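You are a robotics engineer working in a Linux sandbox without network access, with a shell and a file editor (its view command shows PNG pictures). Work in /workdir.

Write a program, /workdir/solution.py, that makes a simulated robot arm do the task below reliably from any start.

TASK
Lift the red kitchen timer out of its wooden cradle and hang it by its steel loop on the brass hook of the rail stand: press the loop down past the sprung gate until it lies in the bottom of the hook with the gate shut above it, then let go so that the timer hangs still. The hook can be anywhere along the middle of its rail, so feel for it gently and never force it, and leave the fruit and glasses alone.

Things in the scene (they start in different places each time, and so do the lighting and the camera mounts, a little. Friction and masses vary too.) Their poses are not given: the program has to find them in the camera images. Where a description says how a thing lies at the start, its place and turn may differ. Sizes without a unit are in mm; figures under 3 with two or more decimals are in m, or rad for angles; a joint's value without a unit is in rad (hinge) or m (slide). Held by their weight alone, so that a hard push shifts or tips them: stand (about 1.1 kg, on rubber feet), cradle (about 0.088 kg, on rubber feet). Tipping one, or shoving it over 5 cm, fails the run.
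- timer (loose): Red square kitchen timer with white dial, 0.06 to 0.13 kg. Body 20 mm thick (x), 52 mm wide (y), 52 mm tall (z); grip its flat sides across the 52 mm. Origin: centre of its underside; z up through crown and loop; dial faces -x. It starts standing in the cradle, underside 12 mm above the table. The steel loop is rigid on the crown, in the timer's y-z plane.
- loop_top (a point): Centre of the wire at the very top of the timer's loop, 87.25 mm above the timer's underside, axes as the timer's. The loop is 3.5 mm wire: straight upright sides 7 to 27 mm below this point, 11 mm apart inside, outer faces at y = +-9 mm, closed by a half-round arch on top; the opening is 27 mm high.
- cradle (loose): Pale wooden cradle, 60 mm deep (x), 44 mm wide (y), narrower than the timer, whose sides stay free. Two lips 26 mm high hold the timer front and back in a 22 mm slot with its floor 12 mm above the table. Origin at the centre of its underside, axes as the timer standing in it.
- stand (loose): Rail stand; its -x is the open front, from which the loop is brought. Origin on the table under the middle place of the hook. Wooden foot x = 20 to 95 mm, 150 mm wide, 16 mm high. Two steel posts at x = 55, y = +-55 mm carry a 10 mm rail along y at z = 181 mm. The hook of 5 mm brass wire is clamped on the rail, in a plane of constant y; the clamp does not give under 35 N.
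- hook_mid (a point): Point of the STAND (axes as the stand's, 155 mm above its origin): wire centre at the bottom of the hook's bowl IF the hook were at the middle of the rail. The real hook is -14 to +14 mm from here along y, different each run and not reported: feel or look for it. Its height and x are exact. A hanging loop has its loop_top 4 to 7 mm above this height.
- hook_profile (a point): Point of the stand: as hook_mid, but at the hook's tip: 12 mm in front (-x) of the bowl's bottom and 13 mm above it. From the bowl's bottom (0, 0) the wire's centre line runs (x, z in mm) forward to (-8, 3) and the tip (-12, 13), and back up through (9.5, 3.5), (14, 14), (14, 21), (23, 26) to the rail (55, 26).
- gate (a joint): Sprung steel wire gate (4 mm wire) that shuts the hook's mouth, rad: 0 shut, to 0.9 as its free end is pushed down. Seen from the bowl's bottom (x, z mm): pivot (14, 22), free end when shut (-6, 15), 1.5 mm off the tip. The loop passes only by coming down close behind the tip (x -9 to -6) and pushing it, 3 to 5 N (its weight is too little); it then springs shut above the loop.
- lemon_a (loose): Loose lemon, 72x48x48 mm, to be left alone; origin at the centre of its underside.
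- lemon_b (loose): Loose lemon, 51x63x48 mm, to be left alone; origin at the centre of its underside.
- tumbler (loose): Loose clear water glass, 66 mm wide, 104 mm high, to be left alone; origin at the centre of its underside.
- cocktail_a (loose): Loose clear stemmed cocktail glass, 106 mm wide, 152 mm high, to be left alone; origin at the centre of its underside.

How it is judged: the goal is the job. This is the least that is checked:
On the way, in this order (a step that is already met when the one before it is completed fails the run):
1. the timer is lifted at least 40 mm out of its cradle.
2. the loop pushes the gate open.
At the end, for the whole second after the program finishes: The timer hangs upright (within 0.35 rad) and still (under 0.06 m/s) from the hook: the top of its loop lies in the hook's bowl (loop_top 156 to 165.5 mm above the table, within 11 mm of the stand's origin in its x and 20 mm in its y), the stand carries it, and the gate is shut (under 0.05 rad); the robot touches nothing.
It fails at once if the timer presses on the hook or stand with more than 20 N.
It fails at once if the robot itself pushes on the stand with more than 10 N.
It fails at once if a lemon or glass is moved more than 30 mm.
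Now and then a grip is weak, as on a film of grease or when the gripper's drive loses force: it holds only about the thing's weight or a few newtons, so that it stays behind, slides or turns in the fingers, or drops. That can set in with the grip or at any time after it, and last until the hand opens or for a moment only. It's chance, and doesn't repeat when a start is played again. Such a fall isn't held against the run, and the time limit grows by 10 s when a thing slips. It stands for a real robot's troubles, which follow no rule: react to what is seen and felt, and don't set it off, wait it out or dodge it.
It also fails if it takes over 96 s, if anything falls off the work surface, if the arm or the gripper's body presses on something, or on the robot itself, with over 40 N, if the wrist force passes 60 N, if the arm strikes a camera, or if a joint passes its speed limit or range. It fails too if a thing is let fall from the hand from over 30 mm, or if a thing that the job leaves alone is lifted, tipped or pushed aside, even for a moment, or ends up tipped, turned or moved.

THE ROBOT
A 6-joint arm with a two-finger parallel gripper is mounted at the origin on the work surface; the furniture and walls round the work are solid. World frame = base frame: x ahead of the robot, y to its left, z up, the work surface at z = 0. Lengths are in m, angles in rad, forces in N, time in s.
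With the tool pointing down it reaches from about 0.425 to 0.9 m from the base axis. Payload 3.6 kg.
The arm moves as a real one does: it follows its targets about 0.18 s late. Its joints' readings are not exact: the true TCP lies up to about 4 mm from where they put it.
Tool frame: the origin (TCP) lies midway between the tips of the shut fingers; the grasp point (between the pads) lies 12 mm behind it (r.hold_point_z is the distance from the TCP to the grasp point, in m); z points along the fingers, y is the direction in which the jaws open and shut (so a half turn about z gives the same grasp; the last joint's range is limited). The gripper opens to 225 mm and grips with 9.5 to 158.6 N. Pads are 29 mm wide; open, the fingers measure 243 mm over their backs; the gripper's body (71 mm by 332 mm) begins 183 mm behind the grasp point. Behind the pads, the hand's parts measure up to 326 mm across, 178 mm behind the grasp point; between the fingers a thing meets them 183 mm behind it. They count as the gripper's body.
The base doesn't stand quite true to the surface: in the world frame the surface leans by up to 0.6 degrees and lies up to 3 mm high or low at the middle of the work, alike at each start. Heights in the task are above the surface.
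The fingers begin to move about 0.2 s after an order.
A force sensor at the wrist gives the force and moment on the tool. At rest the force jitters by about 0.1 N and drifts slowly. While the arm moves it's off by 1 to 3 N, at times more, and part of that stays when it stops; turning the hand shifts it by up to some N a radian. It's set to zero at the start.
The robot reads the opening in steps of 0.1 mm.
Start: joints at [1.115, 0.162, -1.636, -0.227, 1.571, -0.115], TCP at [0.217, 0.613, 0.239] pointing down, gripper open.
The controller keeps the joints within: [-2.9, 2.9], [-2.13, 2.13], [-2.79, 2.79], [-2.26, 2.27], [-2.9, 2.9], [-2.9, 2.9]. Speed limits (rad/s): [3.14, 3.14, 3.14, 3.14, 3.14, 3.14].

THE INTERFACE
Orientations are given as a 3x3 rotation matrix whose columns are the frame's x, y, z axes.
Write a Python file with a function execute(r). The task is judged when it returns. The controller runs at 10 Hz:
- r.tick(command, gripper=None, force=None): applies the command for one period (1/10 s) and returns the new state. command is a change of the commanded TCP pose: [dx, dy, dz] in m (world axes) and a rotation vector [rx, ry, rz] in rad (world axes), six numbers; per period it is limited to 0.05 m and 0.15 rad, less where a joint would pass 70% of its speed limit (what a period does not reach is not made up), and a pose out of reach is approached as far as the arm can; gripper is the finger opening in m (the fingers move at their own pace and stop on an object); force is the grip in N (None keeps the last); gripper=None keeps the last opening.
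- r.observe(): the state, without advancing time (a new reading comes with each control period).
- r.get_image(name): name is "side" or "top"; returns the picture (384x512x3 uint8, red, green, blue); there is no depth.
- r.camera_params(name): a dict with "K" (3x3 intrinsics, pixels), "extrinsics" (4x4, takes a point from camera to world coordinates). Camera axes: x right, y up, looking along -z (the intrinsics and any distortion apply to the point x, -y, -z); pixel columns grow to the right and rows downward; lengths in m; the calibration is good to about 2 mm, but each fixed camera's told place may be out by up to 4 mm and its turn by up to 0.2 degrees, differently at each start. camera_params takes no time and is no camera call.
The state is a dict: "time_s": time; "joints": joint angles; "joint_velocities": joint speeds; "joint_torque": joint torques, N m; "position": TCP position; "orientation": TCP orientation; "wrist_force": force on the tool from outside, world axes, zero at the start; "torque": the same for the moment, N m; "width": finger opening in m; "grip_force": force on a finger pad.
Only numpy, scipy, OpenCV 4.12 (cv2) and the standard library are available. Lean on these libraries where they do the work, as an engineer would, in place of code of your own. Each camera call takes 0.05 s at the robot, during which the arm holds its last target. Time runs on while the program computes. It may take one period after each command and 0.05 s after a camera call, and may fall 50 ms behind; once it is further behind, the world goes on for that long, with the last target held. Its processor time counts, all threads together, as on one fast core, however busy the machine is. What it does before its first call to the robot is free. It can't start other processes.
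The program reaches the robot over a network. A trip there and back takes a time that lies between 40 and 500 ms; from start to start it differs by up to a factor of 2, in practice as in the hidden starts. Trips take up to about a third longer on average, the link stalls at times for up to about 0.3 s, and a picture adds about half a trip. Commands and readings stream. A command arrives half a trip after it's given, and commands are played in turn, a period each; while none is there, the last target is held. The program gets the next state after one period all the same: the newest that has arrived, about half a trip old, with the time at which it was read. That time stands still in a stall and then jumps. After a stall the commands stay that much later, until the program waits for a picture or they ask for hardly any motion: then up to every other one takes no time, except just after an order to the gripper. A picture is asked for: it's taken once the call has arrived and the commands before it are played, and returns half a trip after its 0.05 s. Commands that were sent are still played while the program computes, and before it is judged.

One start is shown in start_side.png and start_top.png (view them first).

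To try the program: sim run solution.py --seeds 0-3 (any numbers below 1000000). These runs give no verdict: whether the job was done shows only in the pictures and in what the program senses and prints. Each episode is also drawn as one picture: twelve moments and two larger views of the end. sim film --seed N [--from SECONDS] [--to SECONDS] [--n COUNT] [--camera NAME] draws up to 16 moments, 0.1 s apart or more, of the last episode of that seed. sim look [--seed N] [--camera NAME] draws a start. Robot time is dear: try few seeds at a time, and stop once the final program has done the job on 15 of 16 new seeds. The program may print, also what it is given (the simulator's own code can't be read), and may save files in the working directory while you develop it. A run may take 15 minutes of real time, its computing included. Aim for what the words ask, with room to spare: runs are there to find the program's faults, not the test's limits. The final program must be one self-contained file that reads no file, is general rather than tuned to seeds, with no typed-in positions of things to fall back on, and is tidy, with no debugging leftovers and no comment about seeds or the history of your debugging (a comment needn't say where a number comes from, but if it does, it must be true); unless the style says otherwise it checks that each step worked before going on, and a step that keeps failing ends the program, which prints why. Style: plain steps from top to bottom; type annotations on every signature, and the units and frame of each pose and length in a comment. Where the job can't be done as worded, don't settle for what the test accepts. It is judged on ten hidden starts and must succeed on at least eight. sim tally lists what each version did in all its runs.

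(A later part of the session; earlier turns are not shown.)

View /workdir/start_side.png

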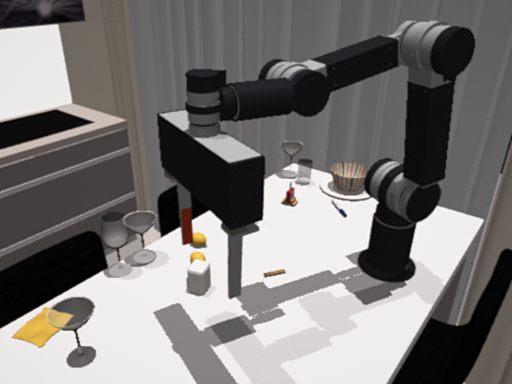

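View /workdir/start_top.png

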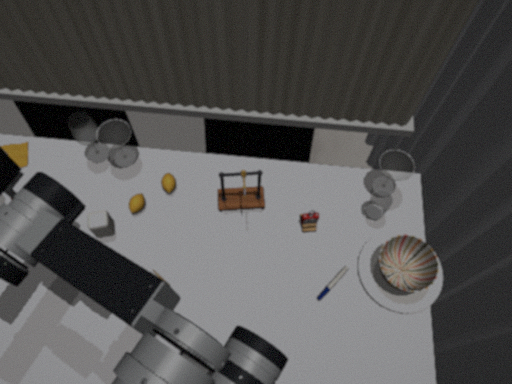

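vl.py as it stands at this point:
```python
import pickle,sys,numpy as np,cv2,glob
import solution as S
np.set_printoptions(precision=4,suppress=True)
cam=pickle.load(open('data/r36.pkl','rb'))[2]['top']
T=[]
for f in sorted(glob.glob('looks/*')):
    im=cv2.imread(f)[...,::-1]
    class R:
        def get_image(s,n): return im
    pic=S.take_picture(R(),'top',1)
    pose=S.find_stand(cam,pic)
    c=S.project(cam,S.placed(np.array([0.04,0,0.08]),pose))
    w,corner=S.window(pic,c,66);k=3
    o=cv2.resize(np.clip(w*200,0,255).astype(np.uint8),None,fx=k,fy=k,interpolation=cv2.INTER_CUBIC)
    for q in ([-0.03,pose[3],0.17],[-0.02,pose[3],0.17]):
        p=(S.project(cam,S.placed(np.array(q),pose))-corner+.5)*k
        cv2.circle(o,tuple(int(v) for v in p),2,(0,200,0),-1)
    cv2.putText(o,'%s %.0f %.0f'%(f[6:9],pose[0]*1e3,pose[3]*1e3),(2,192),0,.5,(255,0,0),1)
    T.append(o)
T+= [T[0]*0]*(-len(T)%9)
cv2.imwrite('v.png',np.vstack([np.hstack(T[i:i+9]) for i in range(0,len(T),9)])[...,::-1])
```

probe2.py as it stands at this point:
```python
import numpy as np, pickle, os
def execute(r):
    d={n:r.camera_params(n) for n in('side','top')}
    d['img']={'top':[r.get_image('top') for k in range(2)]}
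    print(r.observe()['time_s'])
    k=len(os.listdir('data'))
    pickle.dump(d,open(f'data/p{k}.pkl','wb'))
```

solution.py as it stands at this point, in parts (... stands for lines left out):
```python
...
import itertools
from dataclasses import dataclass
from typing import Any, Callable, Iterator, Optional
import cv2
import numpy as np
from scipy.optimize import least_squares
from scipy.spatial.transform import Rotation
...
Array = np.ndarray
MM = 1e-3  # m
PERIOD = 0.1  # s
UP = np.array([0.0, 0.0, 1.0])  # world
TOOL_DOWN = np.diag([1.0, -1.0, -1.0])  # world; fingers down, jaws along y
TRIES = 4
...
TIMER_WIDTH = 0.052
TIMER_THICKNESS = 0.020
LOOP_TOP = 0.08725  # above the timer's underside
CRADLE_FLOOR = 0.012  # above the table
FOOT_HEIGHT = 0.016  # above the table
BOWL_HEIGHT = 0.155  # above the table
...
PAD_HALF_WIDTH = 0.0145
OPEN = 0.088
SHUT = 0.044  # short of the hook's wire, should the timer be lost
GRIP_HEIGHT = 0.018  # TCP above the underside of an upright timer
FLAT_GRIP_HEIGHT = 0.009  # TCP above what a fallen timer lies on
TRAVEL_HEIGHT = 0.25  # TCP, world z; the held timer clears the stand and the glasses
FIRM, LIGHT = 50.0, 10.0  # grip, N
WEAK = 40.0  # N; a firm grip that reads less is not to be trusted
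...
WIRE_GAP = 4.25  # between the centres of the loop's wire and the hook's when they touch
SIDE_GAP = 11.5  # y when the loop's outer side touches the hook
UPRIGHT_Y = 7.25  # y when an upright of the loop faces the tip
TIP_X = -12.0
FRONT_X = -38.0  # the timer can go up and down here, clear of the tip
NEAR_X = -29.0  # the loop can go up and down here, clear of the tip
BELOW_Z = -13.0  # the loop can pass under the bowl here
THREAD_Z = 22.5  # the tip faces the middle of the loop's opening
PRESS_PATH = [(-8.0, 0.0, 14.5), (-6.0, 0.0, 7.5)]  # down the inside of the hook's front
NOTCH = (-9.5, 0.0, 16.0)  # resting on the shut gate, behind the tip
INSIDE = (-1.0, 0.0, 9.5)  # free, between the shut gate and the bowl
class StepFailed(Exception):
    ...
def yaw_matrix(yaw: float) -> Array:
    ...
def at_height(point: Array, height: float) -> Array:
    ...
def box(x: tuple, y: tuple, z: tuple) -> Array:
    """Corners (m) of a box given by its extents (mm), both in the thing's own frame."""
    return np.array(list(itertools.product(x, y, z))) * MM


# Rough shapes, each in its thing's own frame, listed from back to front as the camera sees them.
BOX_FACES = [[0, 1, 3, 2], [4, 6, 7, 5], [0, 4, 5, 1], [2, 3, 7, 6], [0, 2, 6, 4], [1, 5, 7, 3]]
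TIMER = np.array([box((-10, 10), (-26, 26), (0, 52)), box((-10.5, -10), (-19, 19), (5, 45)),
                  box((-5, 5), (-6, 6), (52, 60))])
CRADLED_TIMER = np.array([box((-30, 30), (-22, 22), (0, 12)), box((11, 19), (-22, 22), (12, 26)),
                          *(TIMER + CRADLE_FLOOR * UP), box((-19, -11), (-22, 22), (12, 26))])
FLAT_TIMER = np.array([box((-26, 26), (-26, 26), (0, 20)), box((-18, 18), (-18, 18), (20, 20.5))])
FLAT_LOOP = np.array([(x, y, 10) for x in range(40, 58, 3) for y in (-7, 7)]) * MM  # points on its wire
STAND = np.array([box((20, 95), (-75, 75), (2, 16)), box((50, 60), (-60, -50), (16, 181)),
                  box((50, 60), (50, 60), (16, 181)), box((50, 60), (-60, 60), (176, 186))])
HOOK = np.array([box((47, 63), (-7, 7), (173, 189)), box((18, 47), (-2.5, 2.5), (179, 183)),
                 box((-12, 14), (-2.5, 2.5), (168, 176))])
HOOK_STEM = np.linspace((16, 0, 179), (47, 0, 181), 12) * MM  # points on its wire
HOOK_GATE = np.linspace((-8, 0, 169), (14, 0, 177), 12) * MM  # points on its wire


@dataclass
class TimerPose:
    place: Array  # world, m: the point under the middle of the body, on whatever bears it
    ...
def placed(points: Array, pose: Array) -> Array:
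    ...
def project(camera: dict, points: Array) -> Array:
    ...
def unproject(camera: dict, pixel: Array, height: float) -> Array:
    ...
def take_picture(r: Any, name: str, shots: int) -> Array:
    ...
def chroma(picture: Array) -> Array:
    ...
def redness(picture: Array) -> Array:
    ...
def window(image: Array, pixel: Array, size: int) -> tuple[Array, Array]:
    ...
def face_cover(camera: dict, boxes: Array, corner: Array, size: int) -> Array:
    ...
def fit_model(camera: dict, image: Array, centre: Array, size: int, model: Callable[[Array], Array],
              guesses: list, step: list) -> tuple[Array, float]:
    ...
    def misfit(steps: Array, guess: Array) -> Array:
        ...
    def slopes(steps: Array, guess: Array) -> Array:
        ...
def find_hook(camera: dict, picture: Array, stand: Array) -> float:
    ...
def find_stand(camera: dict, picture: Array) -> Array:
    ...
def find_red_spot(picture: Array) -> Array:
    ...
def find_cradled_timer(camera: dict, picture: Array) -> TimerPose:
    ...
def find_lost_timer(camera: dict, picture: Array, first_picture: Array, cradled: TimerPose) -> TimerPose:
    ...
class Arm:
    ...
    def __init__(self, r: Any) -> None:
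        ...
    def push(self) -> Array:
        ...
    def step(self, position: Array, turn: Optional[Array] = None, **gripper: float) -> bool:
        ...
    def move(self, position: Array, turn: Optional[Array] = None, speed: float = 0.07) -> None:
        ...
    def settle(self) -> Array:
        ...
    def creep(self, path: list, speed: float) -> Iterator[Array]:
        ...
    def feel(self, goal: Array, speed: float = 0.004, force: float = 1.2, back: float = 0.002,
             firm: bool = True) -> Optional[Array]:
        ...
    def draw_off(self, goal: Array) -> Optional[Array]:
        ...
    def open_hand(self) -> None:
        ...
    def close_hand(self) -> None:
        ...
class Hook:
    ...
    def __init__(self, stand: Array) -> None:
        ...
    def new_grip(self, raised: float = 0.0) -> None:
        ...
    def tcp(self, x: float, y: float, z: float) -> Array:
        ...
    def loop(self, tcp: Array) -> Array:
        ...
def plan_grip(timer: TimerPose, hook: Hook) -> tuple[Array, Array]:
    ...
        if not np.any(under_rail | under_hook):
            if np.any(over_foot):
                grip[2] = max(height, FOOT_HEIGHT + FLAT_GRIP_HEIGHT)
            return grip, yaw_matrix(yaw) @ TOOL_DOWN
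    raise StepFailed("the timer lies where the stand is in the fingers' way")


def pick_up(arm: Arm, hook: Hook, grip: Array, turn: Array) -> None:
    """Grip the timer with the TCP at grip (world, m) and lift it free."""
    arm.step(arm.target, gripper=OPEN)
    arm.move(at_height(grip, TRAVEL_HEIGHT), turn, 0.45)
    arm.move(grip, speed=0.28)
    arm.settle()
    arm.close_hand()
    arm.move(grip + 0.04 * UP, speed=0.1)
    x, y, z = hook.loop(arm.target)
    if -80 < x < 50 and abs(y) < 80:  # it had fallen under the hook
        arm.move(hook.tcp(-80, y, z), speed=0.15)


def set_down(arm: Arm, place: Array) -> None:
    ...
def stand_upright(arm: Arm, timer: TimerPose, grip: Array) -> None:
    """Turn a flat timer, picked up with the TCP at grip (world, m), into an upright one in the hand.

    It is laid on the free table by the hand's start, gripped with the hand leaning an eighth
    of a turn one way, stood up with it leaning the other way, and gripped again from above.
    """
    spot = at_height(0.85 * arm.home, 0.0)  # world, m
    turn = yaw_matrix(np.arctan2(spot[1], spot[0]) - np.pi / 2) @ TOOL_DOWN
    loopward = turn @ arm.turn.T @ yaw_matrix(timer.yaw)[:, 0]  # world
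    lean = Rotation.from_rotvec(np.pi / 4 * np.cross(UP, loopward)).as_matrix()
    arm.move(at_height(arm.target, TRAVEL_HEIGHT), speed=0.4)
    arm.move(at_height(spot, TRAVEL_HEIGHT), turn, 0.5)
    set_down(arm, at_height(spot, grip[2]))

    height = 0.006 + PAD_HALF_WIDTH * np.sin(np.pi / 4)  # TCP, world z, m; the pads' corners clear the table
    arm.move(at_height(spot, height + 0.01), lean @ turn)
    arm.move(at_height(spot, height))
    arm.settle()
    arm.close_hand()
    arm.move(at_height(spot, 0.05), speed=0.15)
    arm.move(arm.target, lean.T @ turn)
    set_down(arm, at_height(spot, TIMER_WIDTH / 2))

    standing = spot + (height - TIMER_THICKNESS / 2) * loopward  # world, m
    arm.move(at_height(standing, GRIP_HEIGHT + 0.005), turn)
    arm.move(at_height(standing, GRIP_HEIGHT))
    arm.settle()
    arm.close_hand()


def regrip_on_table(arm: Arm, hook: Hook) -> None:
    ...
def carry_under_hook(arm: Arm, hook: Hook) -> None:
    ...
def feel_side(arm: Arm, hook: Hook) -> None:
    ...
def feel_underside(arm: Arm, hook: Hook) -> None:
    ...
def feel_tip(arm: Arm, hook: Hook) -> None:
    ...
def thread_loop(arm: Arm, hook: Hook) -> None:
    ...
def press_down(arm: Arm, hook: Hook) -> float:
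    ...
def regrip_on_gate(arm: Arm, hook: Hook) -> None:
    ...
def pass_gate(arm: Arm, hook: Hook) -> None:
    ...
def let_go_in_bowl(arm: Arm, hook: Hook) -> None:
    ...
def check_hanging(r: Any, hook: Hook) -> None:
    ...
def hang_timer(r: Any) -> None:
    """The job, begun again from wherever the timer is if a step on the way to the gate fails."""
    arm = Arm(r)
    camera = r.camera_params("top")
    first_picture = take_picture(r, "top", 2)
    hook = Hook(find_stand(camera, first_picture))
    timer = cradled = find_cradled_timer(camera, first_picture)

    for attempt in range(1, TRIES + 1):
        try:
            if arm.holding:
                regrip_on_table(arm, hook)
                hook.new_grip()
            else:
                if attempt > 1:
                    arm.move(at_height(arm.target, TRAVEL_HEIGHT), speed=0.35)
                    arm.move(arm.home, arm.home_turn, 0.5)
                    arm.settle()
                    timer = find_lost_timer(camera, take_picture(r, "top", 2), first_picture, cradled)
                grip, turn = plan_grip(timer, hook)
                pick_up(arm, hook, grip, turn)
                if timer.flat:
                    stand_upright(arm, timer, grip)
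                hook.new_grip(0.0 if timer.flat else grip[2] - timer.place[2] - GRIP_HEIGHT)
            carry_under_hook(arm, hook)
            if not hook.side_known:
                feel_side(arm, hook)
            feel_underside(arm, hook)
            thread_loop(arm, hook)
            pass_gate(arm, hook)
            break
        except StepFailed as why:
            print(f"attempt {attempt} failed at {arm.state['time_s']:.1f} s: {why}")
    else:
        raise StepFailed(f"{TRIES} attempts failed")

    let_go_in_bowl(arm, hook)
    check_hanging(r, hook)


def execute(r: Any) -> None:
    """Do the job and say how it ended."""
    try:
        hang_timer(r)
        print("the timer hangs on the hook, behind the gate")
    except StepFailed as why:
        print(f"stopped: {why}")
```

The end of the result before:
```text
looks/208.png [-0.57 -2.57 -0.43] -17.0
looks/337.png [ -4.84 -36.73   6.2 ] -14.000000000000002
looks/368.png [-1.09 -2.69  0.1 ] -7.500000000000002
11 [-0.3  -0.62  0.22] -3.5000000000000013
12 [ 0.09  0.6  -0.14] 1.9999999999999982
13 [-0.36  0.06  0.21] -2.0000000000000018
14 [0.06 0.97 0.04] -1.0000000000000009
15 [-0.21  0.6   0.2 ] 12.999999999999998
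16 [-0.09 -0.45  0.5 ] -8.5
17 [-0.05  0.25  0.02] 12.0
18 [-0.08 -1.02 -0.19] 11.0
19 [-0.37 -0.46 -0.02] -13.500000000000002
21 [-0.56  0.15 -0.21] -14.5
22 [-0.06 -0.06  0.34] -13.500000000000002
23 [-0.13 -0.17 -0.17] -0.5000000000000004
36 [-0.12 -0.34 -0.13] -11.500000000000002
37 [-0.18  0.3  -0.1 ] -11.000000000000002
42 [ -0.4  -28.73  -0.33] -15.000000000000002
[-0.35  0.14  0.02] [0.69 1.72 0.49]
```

```bash
cd /workdir && python3 - <<'E'
s=open('solution.py').read()
a=s.index('HOOK = np.array');b=s.index('HOOK_STEM =')
open('solution.py','w').write(s[:a]+s[b:])
E
cat > vt.py <<'E'
import pickle,sys,numpy as np,cv2,glob
import solution as S
cam=pickle.load(open('data/r36.pkl','rb'))[2]['top']
T=[]
for f in sorted(glob.glob('looks/*')):
    im=cv2.imread(f)[...,::-1]
    class R:
        def get_image(s,n): return im
    pic=S.take_picture(R(),'top',1)
    t=S.find_cradled_timer(cam,pic);pose=np.r_[t.place[:2],t.yaw]
    try: g,_=S.plan_grip(t,S.Hook(S.find_stand(cam,pic)));assert np.allclose(g[:2],t.place[:2]) and abs(g[2]-.03)<1e-6
    except Exception as e: print(f,repr(e))
    c=S.project(cam,S.placed(np.array([0,0,0.04]),pose))
    w,corner=S.window(pic,c,40);k=5
    o=cv2.resize(np.clip(w*200,0,255).astype(np.uint8),None,fx=k,fy=k,interpolation=cv2.INTER_CUBIC)
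    p=(S.project(cam,S.placed(S.TIMER[0]+.012*S.UP,pose))-corner+.5)*k
    cv2.polylines(o,[p[[1,5,7,3]].astype(np.int32)],True,(0,255,0),1)
    cv2.putText(o,'%s %.0f %.2f'%(f[6:9],pose[0]*1e3,pose[2]),(2,192),0,.5,(0,0,255),1)
    T.append(o)
cv2.imwrite('v.png',np.vstack([np.hstack(T[i:i+9]) for i in range(0,len(T),9)])[...,::-1])
E
python3 vt.py
```

View /workdir/v.png

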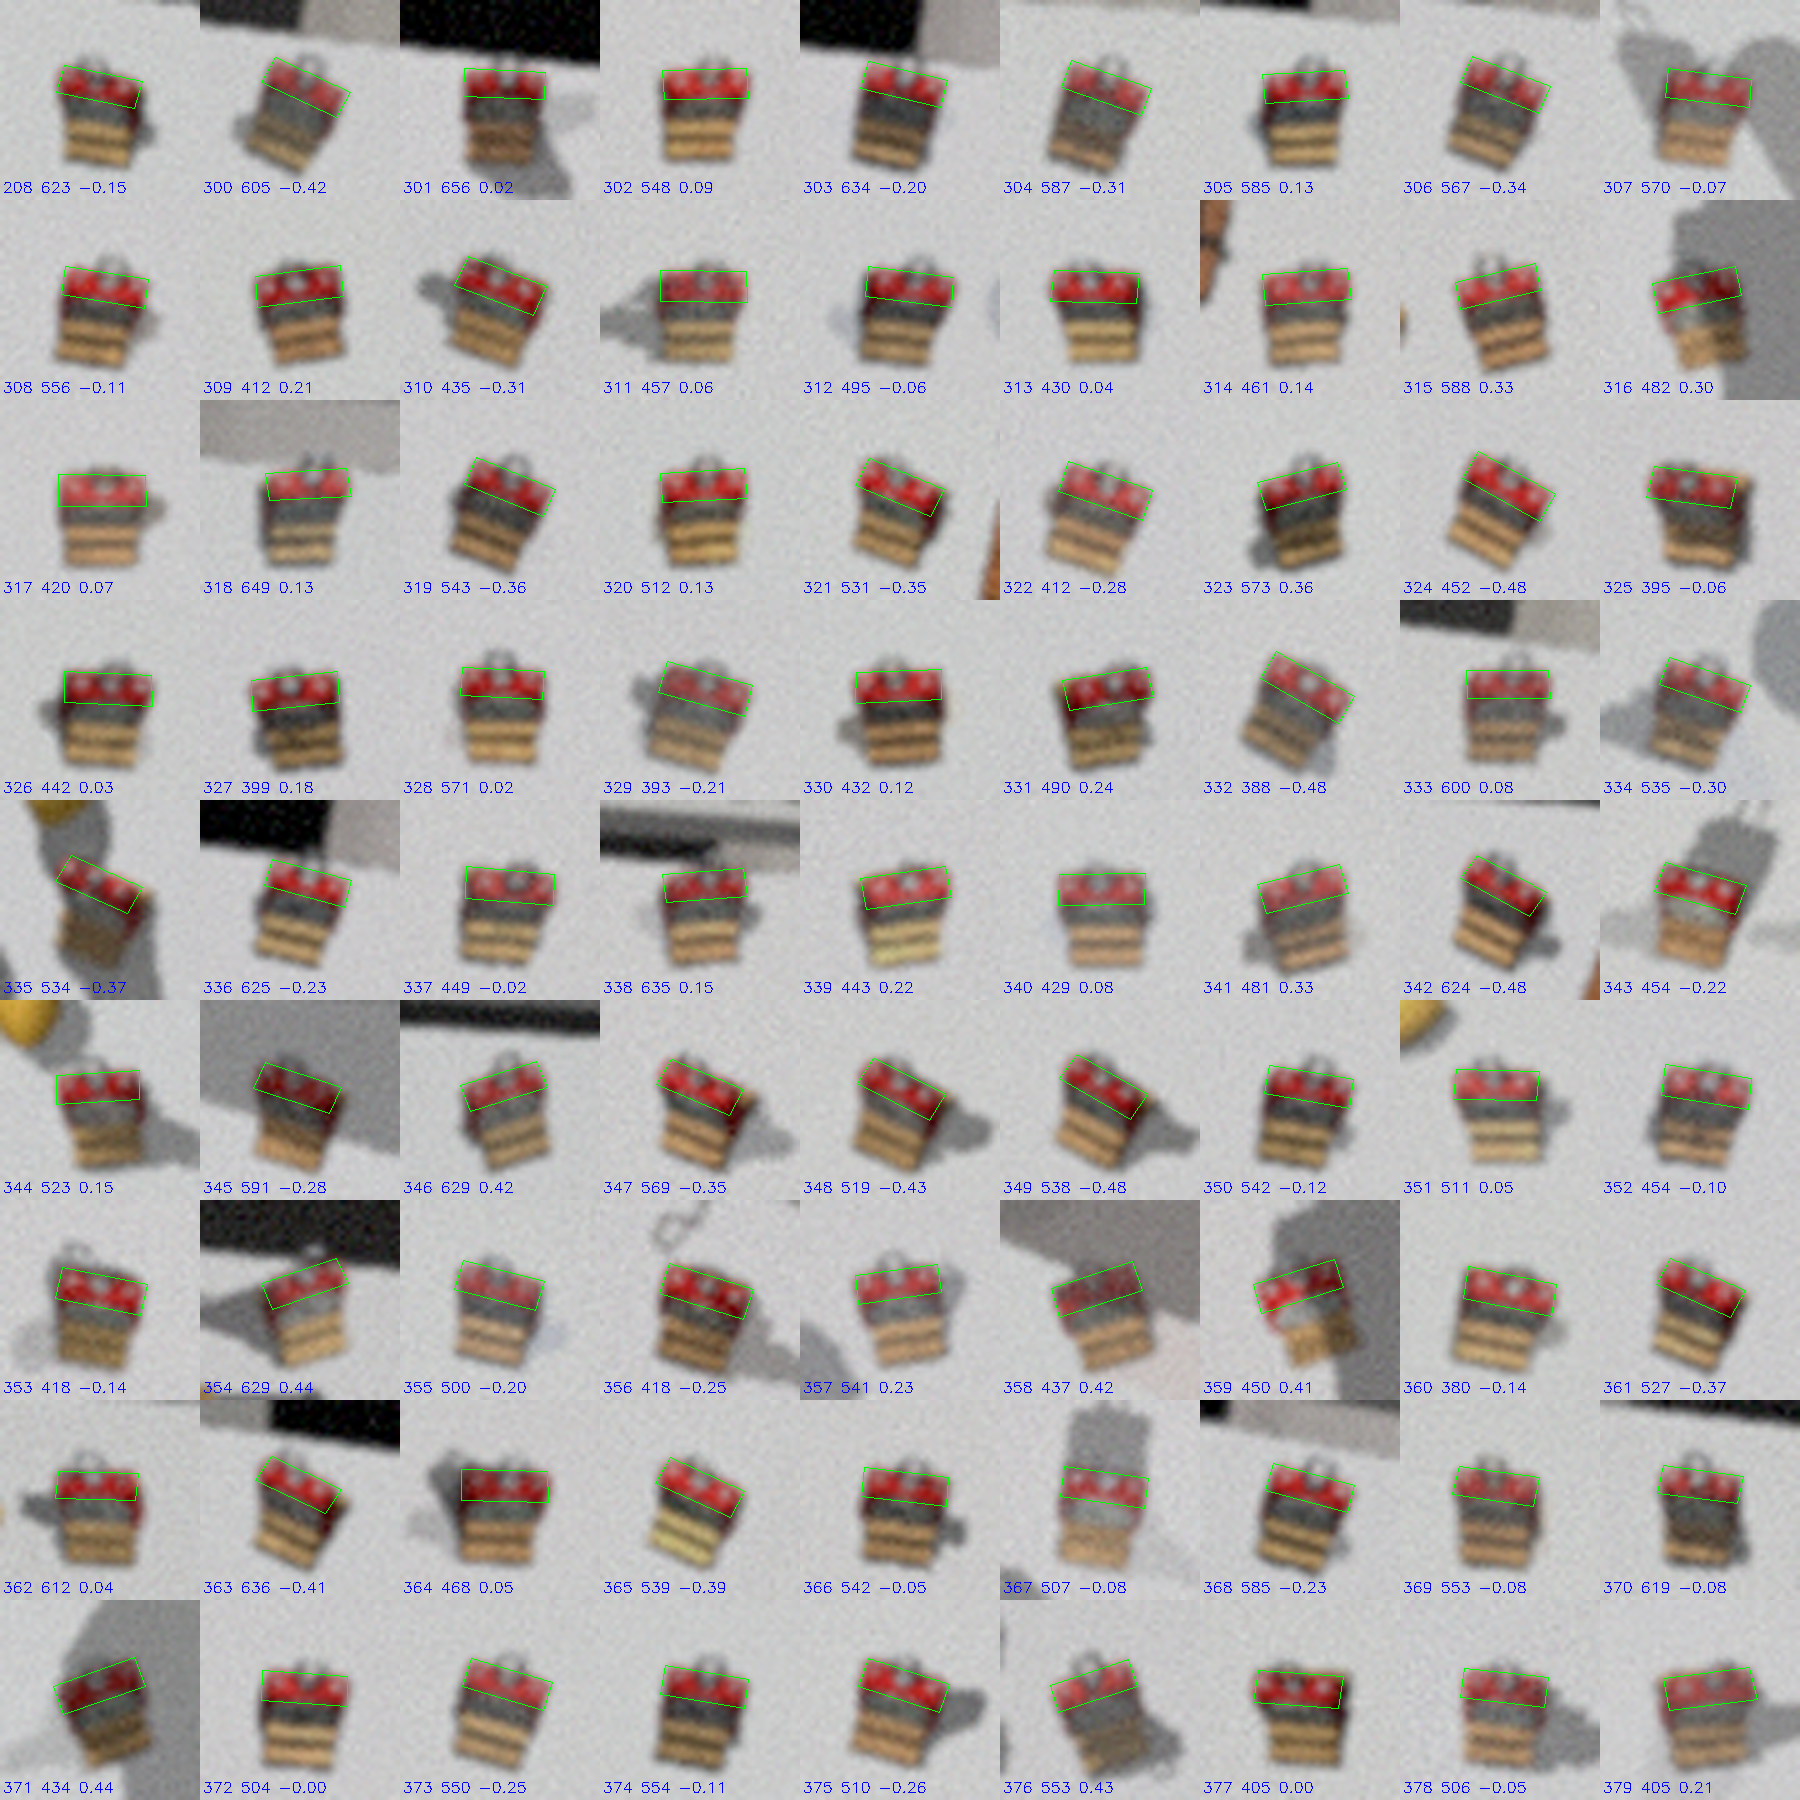

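```bash
cd /workdir && awk 'length>120' solution.py; grep -n "HOOK\b" solution.py; sim run solution.py --seeds 208; sim run solution.py --seeds 337
```

```text
seed 208: ran (55.17 s, 0.28 s of it while the program computed)
  peaks (forces smoothed over 0.04 s; joint_speed as a share of its limit): {'wrist_N': 7.63, 'joint_speed': 0.27}
  printed:
    the gate gave way at 3.2 N and shut again
    the loop lies in the bowl, its top 4.0 mm above the hook's wire
    the timer hangs on the hook, behind the gate
seed 208 drawn, picture: /workdir/pics/film_74_208.png
1 run
seed 337: ran (60.59 s, 0.35 s of it while the program computed)
  peaks (forces smoothed over 0.04 s; joint_speed as a share of its limit): {'wrist_N': 8.22, 'joint_speed': 0.35}
  printed:
    the gate gave way at 3.5 N and shut again
    the loop lies in the bowl, its top 4.0 mm above the hook's wire
    the timer hangs on the hook, behind the gate
seed 337 drawn, picture: /workdir/pics/film_75_337.png
1 run
```

```bash
cd /workdir && sim run solution.py --seeds 400-407 | grep -v drawn; sim run solution.py --seeds 408-415 | grep -v drawn; ls pics | grep '_4[01][0-9]'
```

```text
seed 400: ran (58.1 s, 0.25 s of it while the program computed)
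  peaks (forces smoothed over 0.04 s; joint_speed as a share of its limit): {'wrist_N': 9.12, 'joint_speed': 0.29}
  printed:
    the gate gave way at 2.6 N and shut again
    the loop lies in the bowl, its top 4.6 mm above the hook's wire
    the timer hangs on the hook, behind the gate
seed 401: ran (54.57 s, 0.33 s of it while the program computed)
  peaks (forces smoothed over 0.04 s; joint_speed as a share of its limit): {'wrist_N': 8.9, 'joint_speed': 0.33}
  printed:
    the gate gave way at 3.4 N and shut again
    the loop lies in the bowl, its top 4.1 mm above the hook's wire
    the timer hangs on the hook, behind the gate
seed 402: ran (54.53 s, 0.35 s of it while the program computed)
  peaks (forces smoothed over 0.04 s; joint_speed as a share of its limit): {'wrist_N': 9.01, 'joint_speed': 0.28}
  printed:
    the gate gave way at 2.6 N and shut again
    the loop lies in the bowl, its top 5.0 mm above the hook's wire
    the timer hangs on the hook, behind the gate
seed 403: ran (58.88 s, 0.35 s of it while the program computed)
  peaks (forces smoothed over 0.04 s; joint_speed as a share of its limit): {'wrist_N': 9.35, 'joint_speed': 0.31}
  printed:
    the gate gave way at 3.1 N and shut again
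    the loop lies in the bowl, its top 4.7 mm above the hook's wire
    the timer hangs on the hook, behind the gate
seed 404: ran (53.45 s, 0.17 s of it while the program computed)
  peaks (forces smoothed over 0.04 s; joint_speed as a share of its limit): {'wrist_N': 5.78, 'joint_speed': 0.25}
  printed:
    the gate gave way at 3.3 N and shut again
    the loop lies in the bowl, its top 4.0 mm above the hook's wire
    the timer hangs on the hook, behind the gate
seed 405: ran (57.73 s, 0.34 s of it while the program computed)
  peaks (forces smoothed over 0.04 s; joint_speed as a share of its limit): {'wrist_N': 8.88, 'joint_speed': 0.3}
  printed:
    the gate gave way at 3.4 N and shut again
    the loop lies in the bowl, its top 4.1 mm above the hook's wire
    the timer hangs on the hook, behind the gate
seed 406: ran (54.9 s, 0.36 s of it while the program computed)
  peaks (forces smoothed over 0.04 s; joint_speed as a share of its limit): {'wrist_N': 9.43, 'joint_speed': 0.34}
  printed:
    the gate gave way at 3.6 N and shut again
    the loop lies in the bowl, its top 3.9 mm above the hook's wire
    the timer hangs on the hook, behind the gate
seed 407: ran (57.12 s, 0.38 s of it while the program computed)
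  peaks (forces smoothed over 0.04 s; joint_speed as a share of its limit): {'wrist_N': 8.46, 'joint_speed': 0.27}
  printed:
    the gate gave way at 3.2 N and shut again
    the loop lies in the bowl, its top 4.0 mm above the hook's wire
    the timer hangs on the hook, behind the gate
8 run
seed 408: ran (62.48 s, 0.29 s of it while the program computed)
  peaks (forces smoothed over 0.04 s; joint_speed as a share of its limit): {'wrist_N': 7.9, 'joint_speed': 0.38}
  printed:
    the gate gave way at 3.1 N and shut again
    the loop lies in the bowl, its top 4.3 mm above the hook's wire
    the timer hangs on the hook, behind the gate
seed 409: ran (56.28 s, 0.31 s of it while the program computed)
  peaks (forces smoothed over 0.04 s; joint_speed as a share of its limit): {'wrist_N': 7.83, 'joint_speed': 0.25}
  printed:
    the gate gave way at 3.4 N and shut again
    the loop lies in the bowl, its top 4.0 mm above the hook's wire
    the timer hangs on the hook, behind the gate
seed 410: ran (55.38 s, 0.23 s of it while the program computed)
  peaks (forces smoothed over 0.04 s; joint_speed as a share of its limit): {'wrist_N': 6.36, 'joint_speed': 0.22}
  printed:
    the gate gave way at 3.3 N and shut again
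    the loop lies in the bowl, its top 4.1 mm above the hook's wire
    the timer hangs on the hook, behind the gate
seed 411: ran (54.84 s, 0.33 s of it while the program computed)
  peaks (forces smoothed over 0.04 s; joint_speed as a share of its limit): {'wrist_N': 6.18, 'joint_speed': 0.24}
  printed:
    the gate gave way at 3.2 N and shut again
    the loop lies in the bowl, its top 3.9 mm above the hook's wire
    the timer hangs on the hook, behind the gate
seed 412: ran (54.79 s, 0.29 s of it while the program computed)
  peaks (forces smoothed over 0.04 s; joint_speed as a share of its limit): {'wrist_N': 9.22, 'joint_speed': 0.23}
  printed:
    the gate gave way at 3.3 N and shut again
    the loop lies in the bowl, its top 4.0 mm above the hook's wire
    the timer hangs on the hook, behind the gate
seed 413: ran (53.93 s, 0.32 s of it while the program computed)
  peaks (forces smoothed over 0.04 s; joint_speed as a share of its limit): {'wrist_N': 9.11, 'joint_speed': 0.28}
  printed:
    the gate gave way at 3.3 N and shut again
    the loop lies in the bowl, its top 4.4 mm above the hook's wire
    the timer hangs on the hook, behind the gate
seed 414: ran (54.46 s, 0.29 s of it while the program computed)
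  peaks (forces smoothed over 0.04 s; joint_speed as a share of its limit): {'wrist_N': 6.46, 'joint_speed': 0.34}
  printed:
    the gate gave way at 3.3 N and shut again
    the loop lies in the bowl, its top 3.9 mm above the hook's wire
    the timer hangs on the hook, behind the gate
seed 415: ran (54.81 s, 0.32 s of it while the program computed)
  peaks (forces smoothed over 0.04 s; joint_speed as a share of its limit): {'wrist_N': 8.81, 'joint_speed': 0.29}
  printed:
    the gate gave way at 3.4 N and shut again
    the loop lies in the bowl, its top 4.1 mm above the hook's wire
    the timer hangs on the hook, behind the gate
8 run
film_83_400.png
film_83_401.png
film_83_402.png
film_83_403.png
film_83_404.png
film_83_405.png
film_83_406.png
film_83_407.png
film_91_408.png
film_91_409.png
film_91_410.png
film_91_411.png
film_91_412.png
film_91_413.png
film_91_414.png
film_91_415.png
```

```bash
cd /workdir && python3 - <<'E'
import cv2,glob,numpy as np
T=[]
for f in sorted(glob.glob('pics/film_*_4[01][0-9].png'),key=lambda f:f[-7:]):
    im=cv2.imread(f);e=im[675:,600:][120:340,120:460]
    s=cv2.resize(im[:225,:300],None,fx=2,fy=2)[120:340,120:460]
    o=np.hstack([s,e]).copy();cv2.putText(o,f[-7:-4],(4,16),0,.6,(0,255,255),2);T.append(o)
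T+=[T[0]*0]*2
cv2.imwrite('v.png',np.vstack([np.hstack(T[i:i+3]) for i in range(0,18,3)]))
E
sim tally | tail -15
```

View /workdir/v.png

```text
versions 1-8: 28 runs
version 9, dev.py: 3 runs, on seeds 6,9-10; peak wrist force 23 N, highest fall 36 mm, largest shift of a thing to be left alone 4 mm
version 10, dev.py: 3 runs, on seeds 6,9-10; peak wrist force 60 N, highest fall 32 mm, largest shift of a thing to be left alone 4 mm
version 11, dev.py: 3 runs, on seeds 6,9-10; peak wrist force 21 N, highest fall 14 mm, largest shift of a thing to be left alone 4 mm
version 12, dev.py: 3 runs, on seeds 6,10-11; peak wrist force 21 N, highest fall 38 mm, largest shift of a thing to be left alone 4 mm
version 13, dev.py: 2 runs, on seeds 9,11; peak wrist force 13 N, highest fall 12 mm, largest shift of a thing to be left alone 3 mm
version 14, solution.py: 8 runs, on seeds 100-107; peak wrist force 28 N, highest fall 0 mm, largest shift of a thing to be left alone 4 mm
version 15, dev.py: 1 runs, on seeds 105; peak wrist force 8 N, highest fall 0 mm, largest shift of a thing to be left alone 3 mm
version 16, dev.py: 1 runs, on seeds 103; peak wrist force 28 N, highest fall 1 mm, largest shift of a thing to be left alone 3 mm
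version 17, dev.py: 4 runs, on seeds 0,3,103,105; peak wrist force 10 N, highest fall 0 mm, largest shift of a thing to be left alone 4 mm
version 18, solution.py: 16 runs, on seeds 200-215; peak wrist force 13 N, highest fall 0 mm, largest shift of a thing to be left alone 4 mm
version 19, dev.py: 1 runs, on seeds 208; peak wrist force 14 N, highest fall 0 mm, largest shift of a thing to be left alone 4 mm
version 20, solution.py as it stands: 18 runs, on seeds 208,337,400-415; peak wrist force 9 N, highest fall 0 mm, largest shift of a thing to be left alone 4 mm
```

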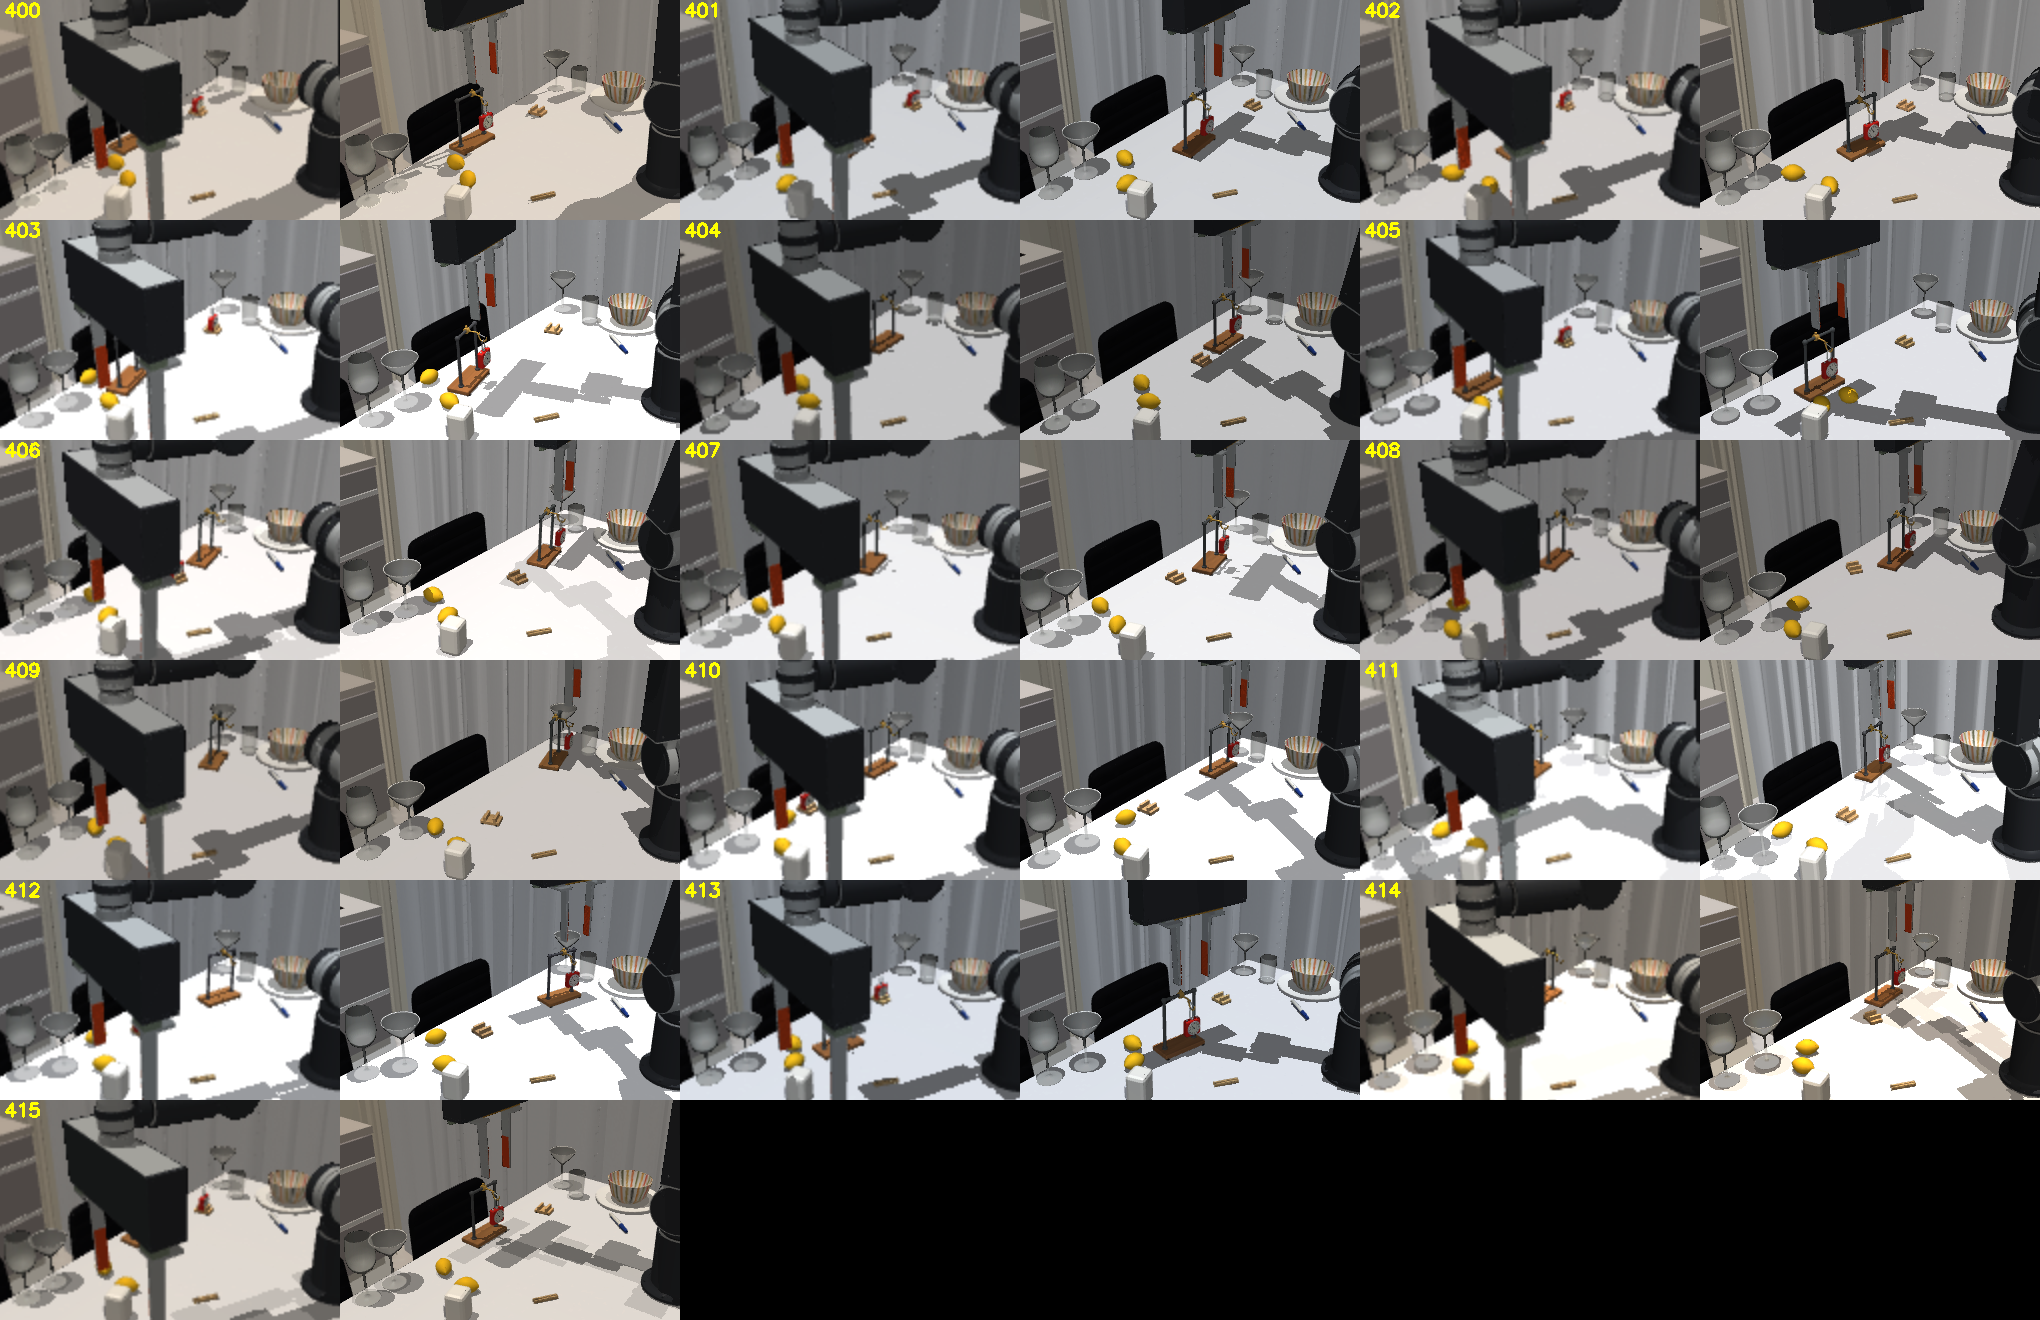

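```bash
cd /workdir && printf 'def execute(r):\n    for _ in range(80):\n        r.tick([0]*6)\n' > idle.py && sim run idle.py --seeds 208 | head -3; sim tally | tail -3; python3 -m py_compile solution.py && sed -n 1,12p solution.py
```

```text
seed 208: ran (9.48 s)
  peaks (forces smoothed over 0.04 s; joint_speed as a share of its limit): {'wrist_N': 0.27, 'joint_speed': 0.0}
seed 208 drawn, picture: /workdir/pics/film_92_208.png
version 19, dev.py: 1 runs, on seeds 208; peak wrist force 14 N, highest fall 0 mm, largest shift of a thing to be left alone 4 mm
version 20, solution.py as it stands: 18 runs, on seeds 208,337,400-415; peak wrist force 9 N, highest fall 0 mm, largest shift of a thing to be left alone 4 mm
version 21, idle.py: 1 runs, on seeds 208; peak wrist force 0 N, highest fall 0 mm, largest shift of a thing to be left alone 1 mm
"""Hang the kitchen timer by its loop on the gated hook of the rail stand.

The top camera gives the timer and the stand to about 10 mm. The hand takes the timer from
above, finds the hook with three light touches of the loop (side, underside, tip), threads
the loop over the tip, presses it past the gate, lowers it into the bowl and lets go.

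Frames
  world: the robot's base; x ahead, y left, z up; m.
  hook:  where the top of the held loop is, seen from the wire's centre at the bottom of the
         bowl; axes as the stand's (x to the back, y along the rail, z up); mm.
Angles are in rad, forces in N, speeds in m/s.
"""
```

```bash
cd /workdir && sed -i 's/range(80)/range(320)/' idle.py && sim run idle.py --seeds 208 | head -2; sim tally | tail -3
```

```text
seed 208: ran (33.48 s)
  peaks (forces smoothed over 0.04 s; joint_speed as a share of its limit): {'wrist_N': 0.27, 'joint_speed': 0.0}
version 20, solution.py as it stands: 18 runs, on seeds 208,337,400-415; peak wrist force 9 N, highest fall 0 mm, largest shift of a thing to be left alone 4 mm
version 21, idle.py: 1 runs, on seeds 208; peak wrist force 0 N, highest fall 0 mm, largest shift of a thing to be left alone 1 mm
version 22, idle.py: 1 runs, on seeds 208; peak wrist force 0 N, highest fall 0 mm, largest shift of a thing to be left alone 1 mm
```

```bash
cd /workdir && for stop in 'arm.close_hand()' 'arm.move(grip + 0.04 * UP, speed=0.1)' 'x, y, z = hook.loop(arm.target)'; do python3 - "$stop" <<'E'
import sys
s=open('solution.py').read();a=s.index('def pick_up');i=s.index('    '+sys.argv[1],a)
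open('cut.py','w').write(s[:i]+'    arm.settle(); raise SystemError\n'+s[i:].replace('except StepFailed as why:\n        print(f"stopped','except SystemError as why:\n        print(f"stopped'))
E
echo "before: $stop"; sim run cut.py --seeds 208 | head -2; sim tally | tail -1; done
```

```text
before: arm.close_hand()
seed 208: ran (7.72 s, 0.43 s of it while the program computed)
  peaks (forces smoothed over 0.04 s; joint_speed as a share of its limit): {'wrist_N': 3.13, 'joint_speed': 0.22}
version 23, cut.py: 1 runs, on seeds 208; peak wrist force 3 N, highest fall 0 mm, largest shift of a thing to be left alone 1 mm
before: arm.move(grip + 0.04 * UP, speed=0.1)
seed 208: ran (8.87 s, 0.39 s of it while the program computed)
  peaks (forces smoothed over 0.04 s; joint_speed as a share of its limit): {'wrist_N': 3.12, 'joint_speed': 0.22}
version 24, cut.py: 1 runs, on seeds 208; peak wrist force 3 N, highest fall 0 mm, largest shift of a thing to be left alone 1 mm
before: x, y, z = hook.loop(arm.target)
seed 208: ran (10.02 s, 0.34 s of it while the program computed)
  peaks (forces smoothed over 0.04 s; joint_speed as a share of its limit): {'wrist_N': 3.61, 'joint_speed': 0.22}
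version 25, cut.py: 1 runs, on seeds 208; peak wrist force 4 N, highest fall 0 mm, largest shift of a thing to be left alone 4 mm
```

```bash
cd /workdir && python3 - <<'E'
import cv2,numpy as np,pickle,solution as S
rows=[]
for n,f in((208,'pics/film_74_208.png'),(337,'pics/film_75_337.png')):
    a=cv2.imread(f'looks/{n}.png');b=cv2.resize(cv2.imread(f)[675:,:600],(512,384),interpolation=cv2.INTER_AREA)
    p=S.find_red_spot(a[...,::-1].astype(np.float32)/200)+[0,6]
    z=lambda im:cv2.resize(S.window(im,p,40)[0],(384,384),interpolation=cv2.INTER_CUBIC)
    A,B=z(a),z(b)
    for im in(A,B):
        for k in range(0,384,48): im[k,::4]=(0,160,0);im[::4,k]=(0,160,0)
    rows.append(np.hstack([np.clip(cv2.absdiff(cv2.GaussianBlur(a,(0,0),1),cv2.GaussianBlur(b,(0,0),1)).astype(int)*4,0,255).astype(np.uint8),A,B]))
cv2.imwrite('v.png',np.vstack(rows))
E
```

View /workdir/v.png

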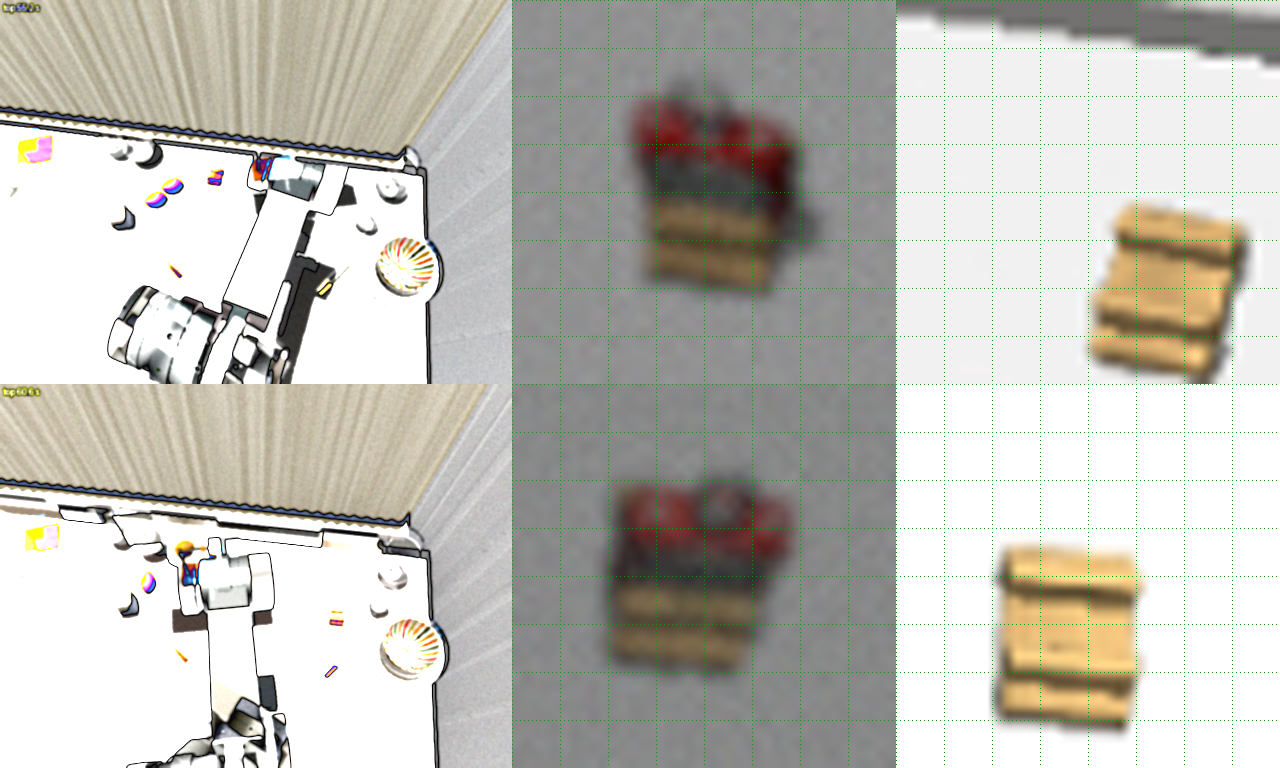

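```bash
cd /workdir && for s in 337 403; do sim film --seed $s --camera top --from 0.5 --to 50 --n 2; done; ls -t pics | head -2 | xargs -I{} python3 -c "import cv2;print('{}',cv2.imread('pics/{}').shape)"
```

```text
picture: /workdir/pics/part_9_337.png
picture: /workdir/pics/part_10_403.png
part_10_403.png (450, 1200, 3)
part_9_337.png (450, 1200, 3)
```

```bash
cd /workdir && python3 - <<'E'
import cv2,numpy as np,solution as S
rows=[]
for f in('pics/part_9_337.png','pics/part_10_403.png'):
    im=cv2.imread(f);a,b=im[:,:600],im[:,600:]
    p=S.find_red_spot(a[...,::-1].astype(np.float32)/220)+[0,8]
    z=lambda im:cv2.resize(S.window(im,p,45)[0],(450,450),interpolation=cv2.INTER_CUBIC)
    A,B=z(a),z(b)
    for im in(A,B):
        for k in range(0,450,50): im[k,::4]=(0,160,0);im[::4,k]=(0,160,0)
    rows.append(np.hstack([np.clip(cv2.absdiff(a,b).astype(int)*3,0,255).astype(np.uint8),A,B]))
cv2.imwrite('v.png',np.vstack(rows))
E
```

View /workdir/v.png

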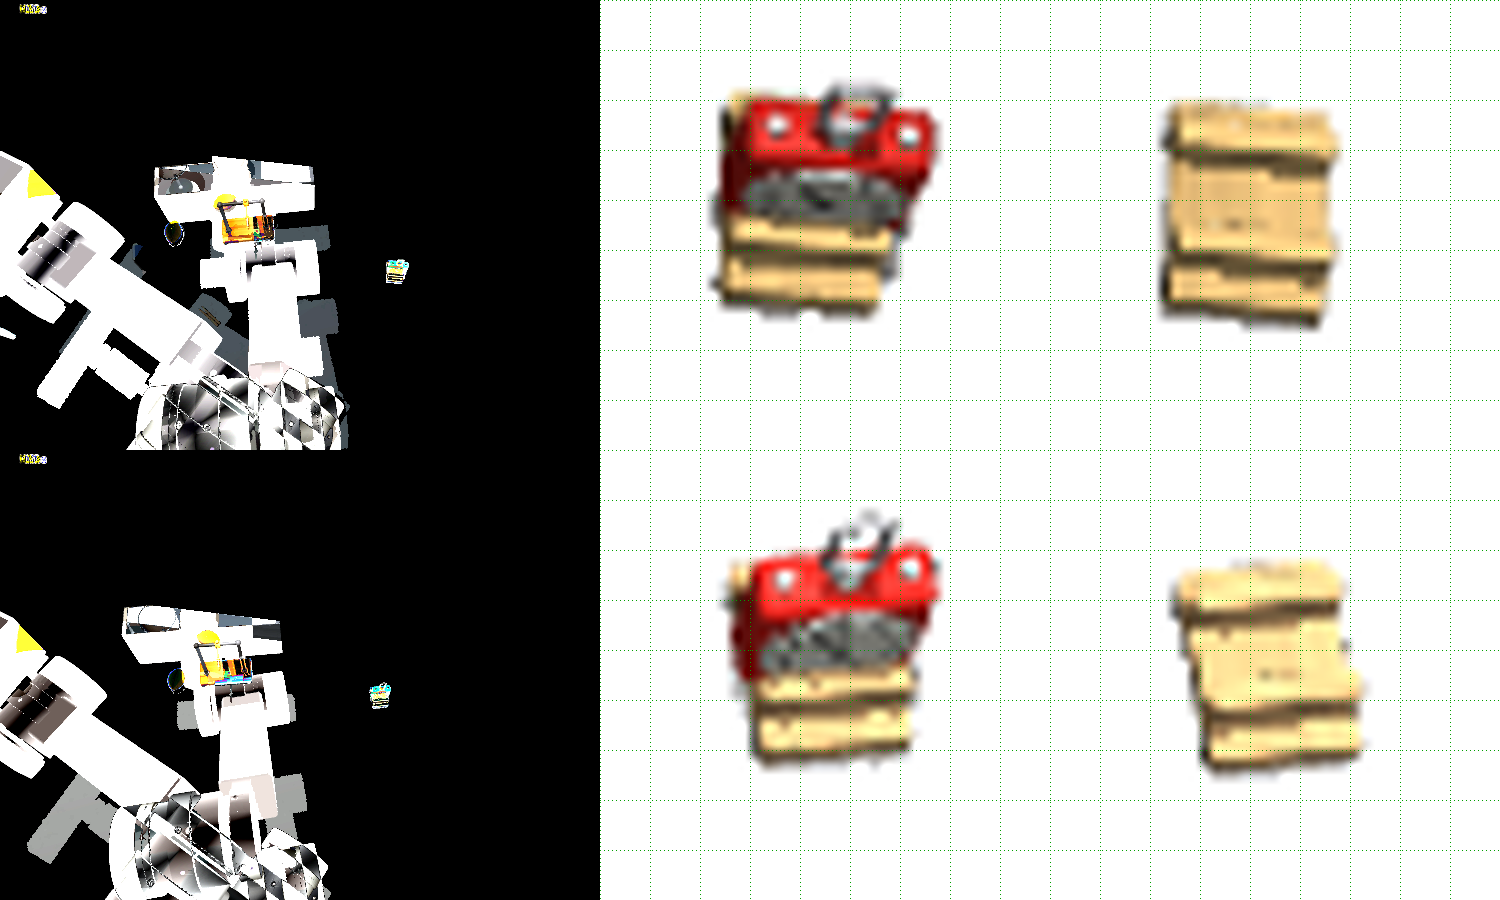

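```bash
cd /workdir && rm -f cut.py idle.py && sim tally | grep "as it stands"
```

```text
version 20, solution.py as it stands: 18 runs, on seeds 208,337,400-415; peak wrist force 9 N, highest fall 0 mm, largest shift of a thing to be left alone 4 mm
```

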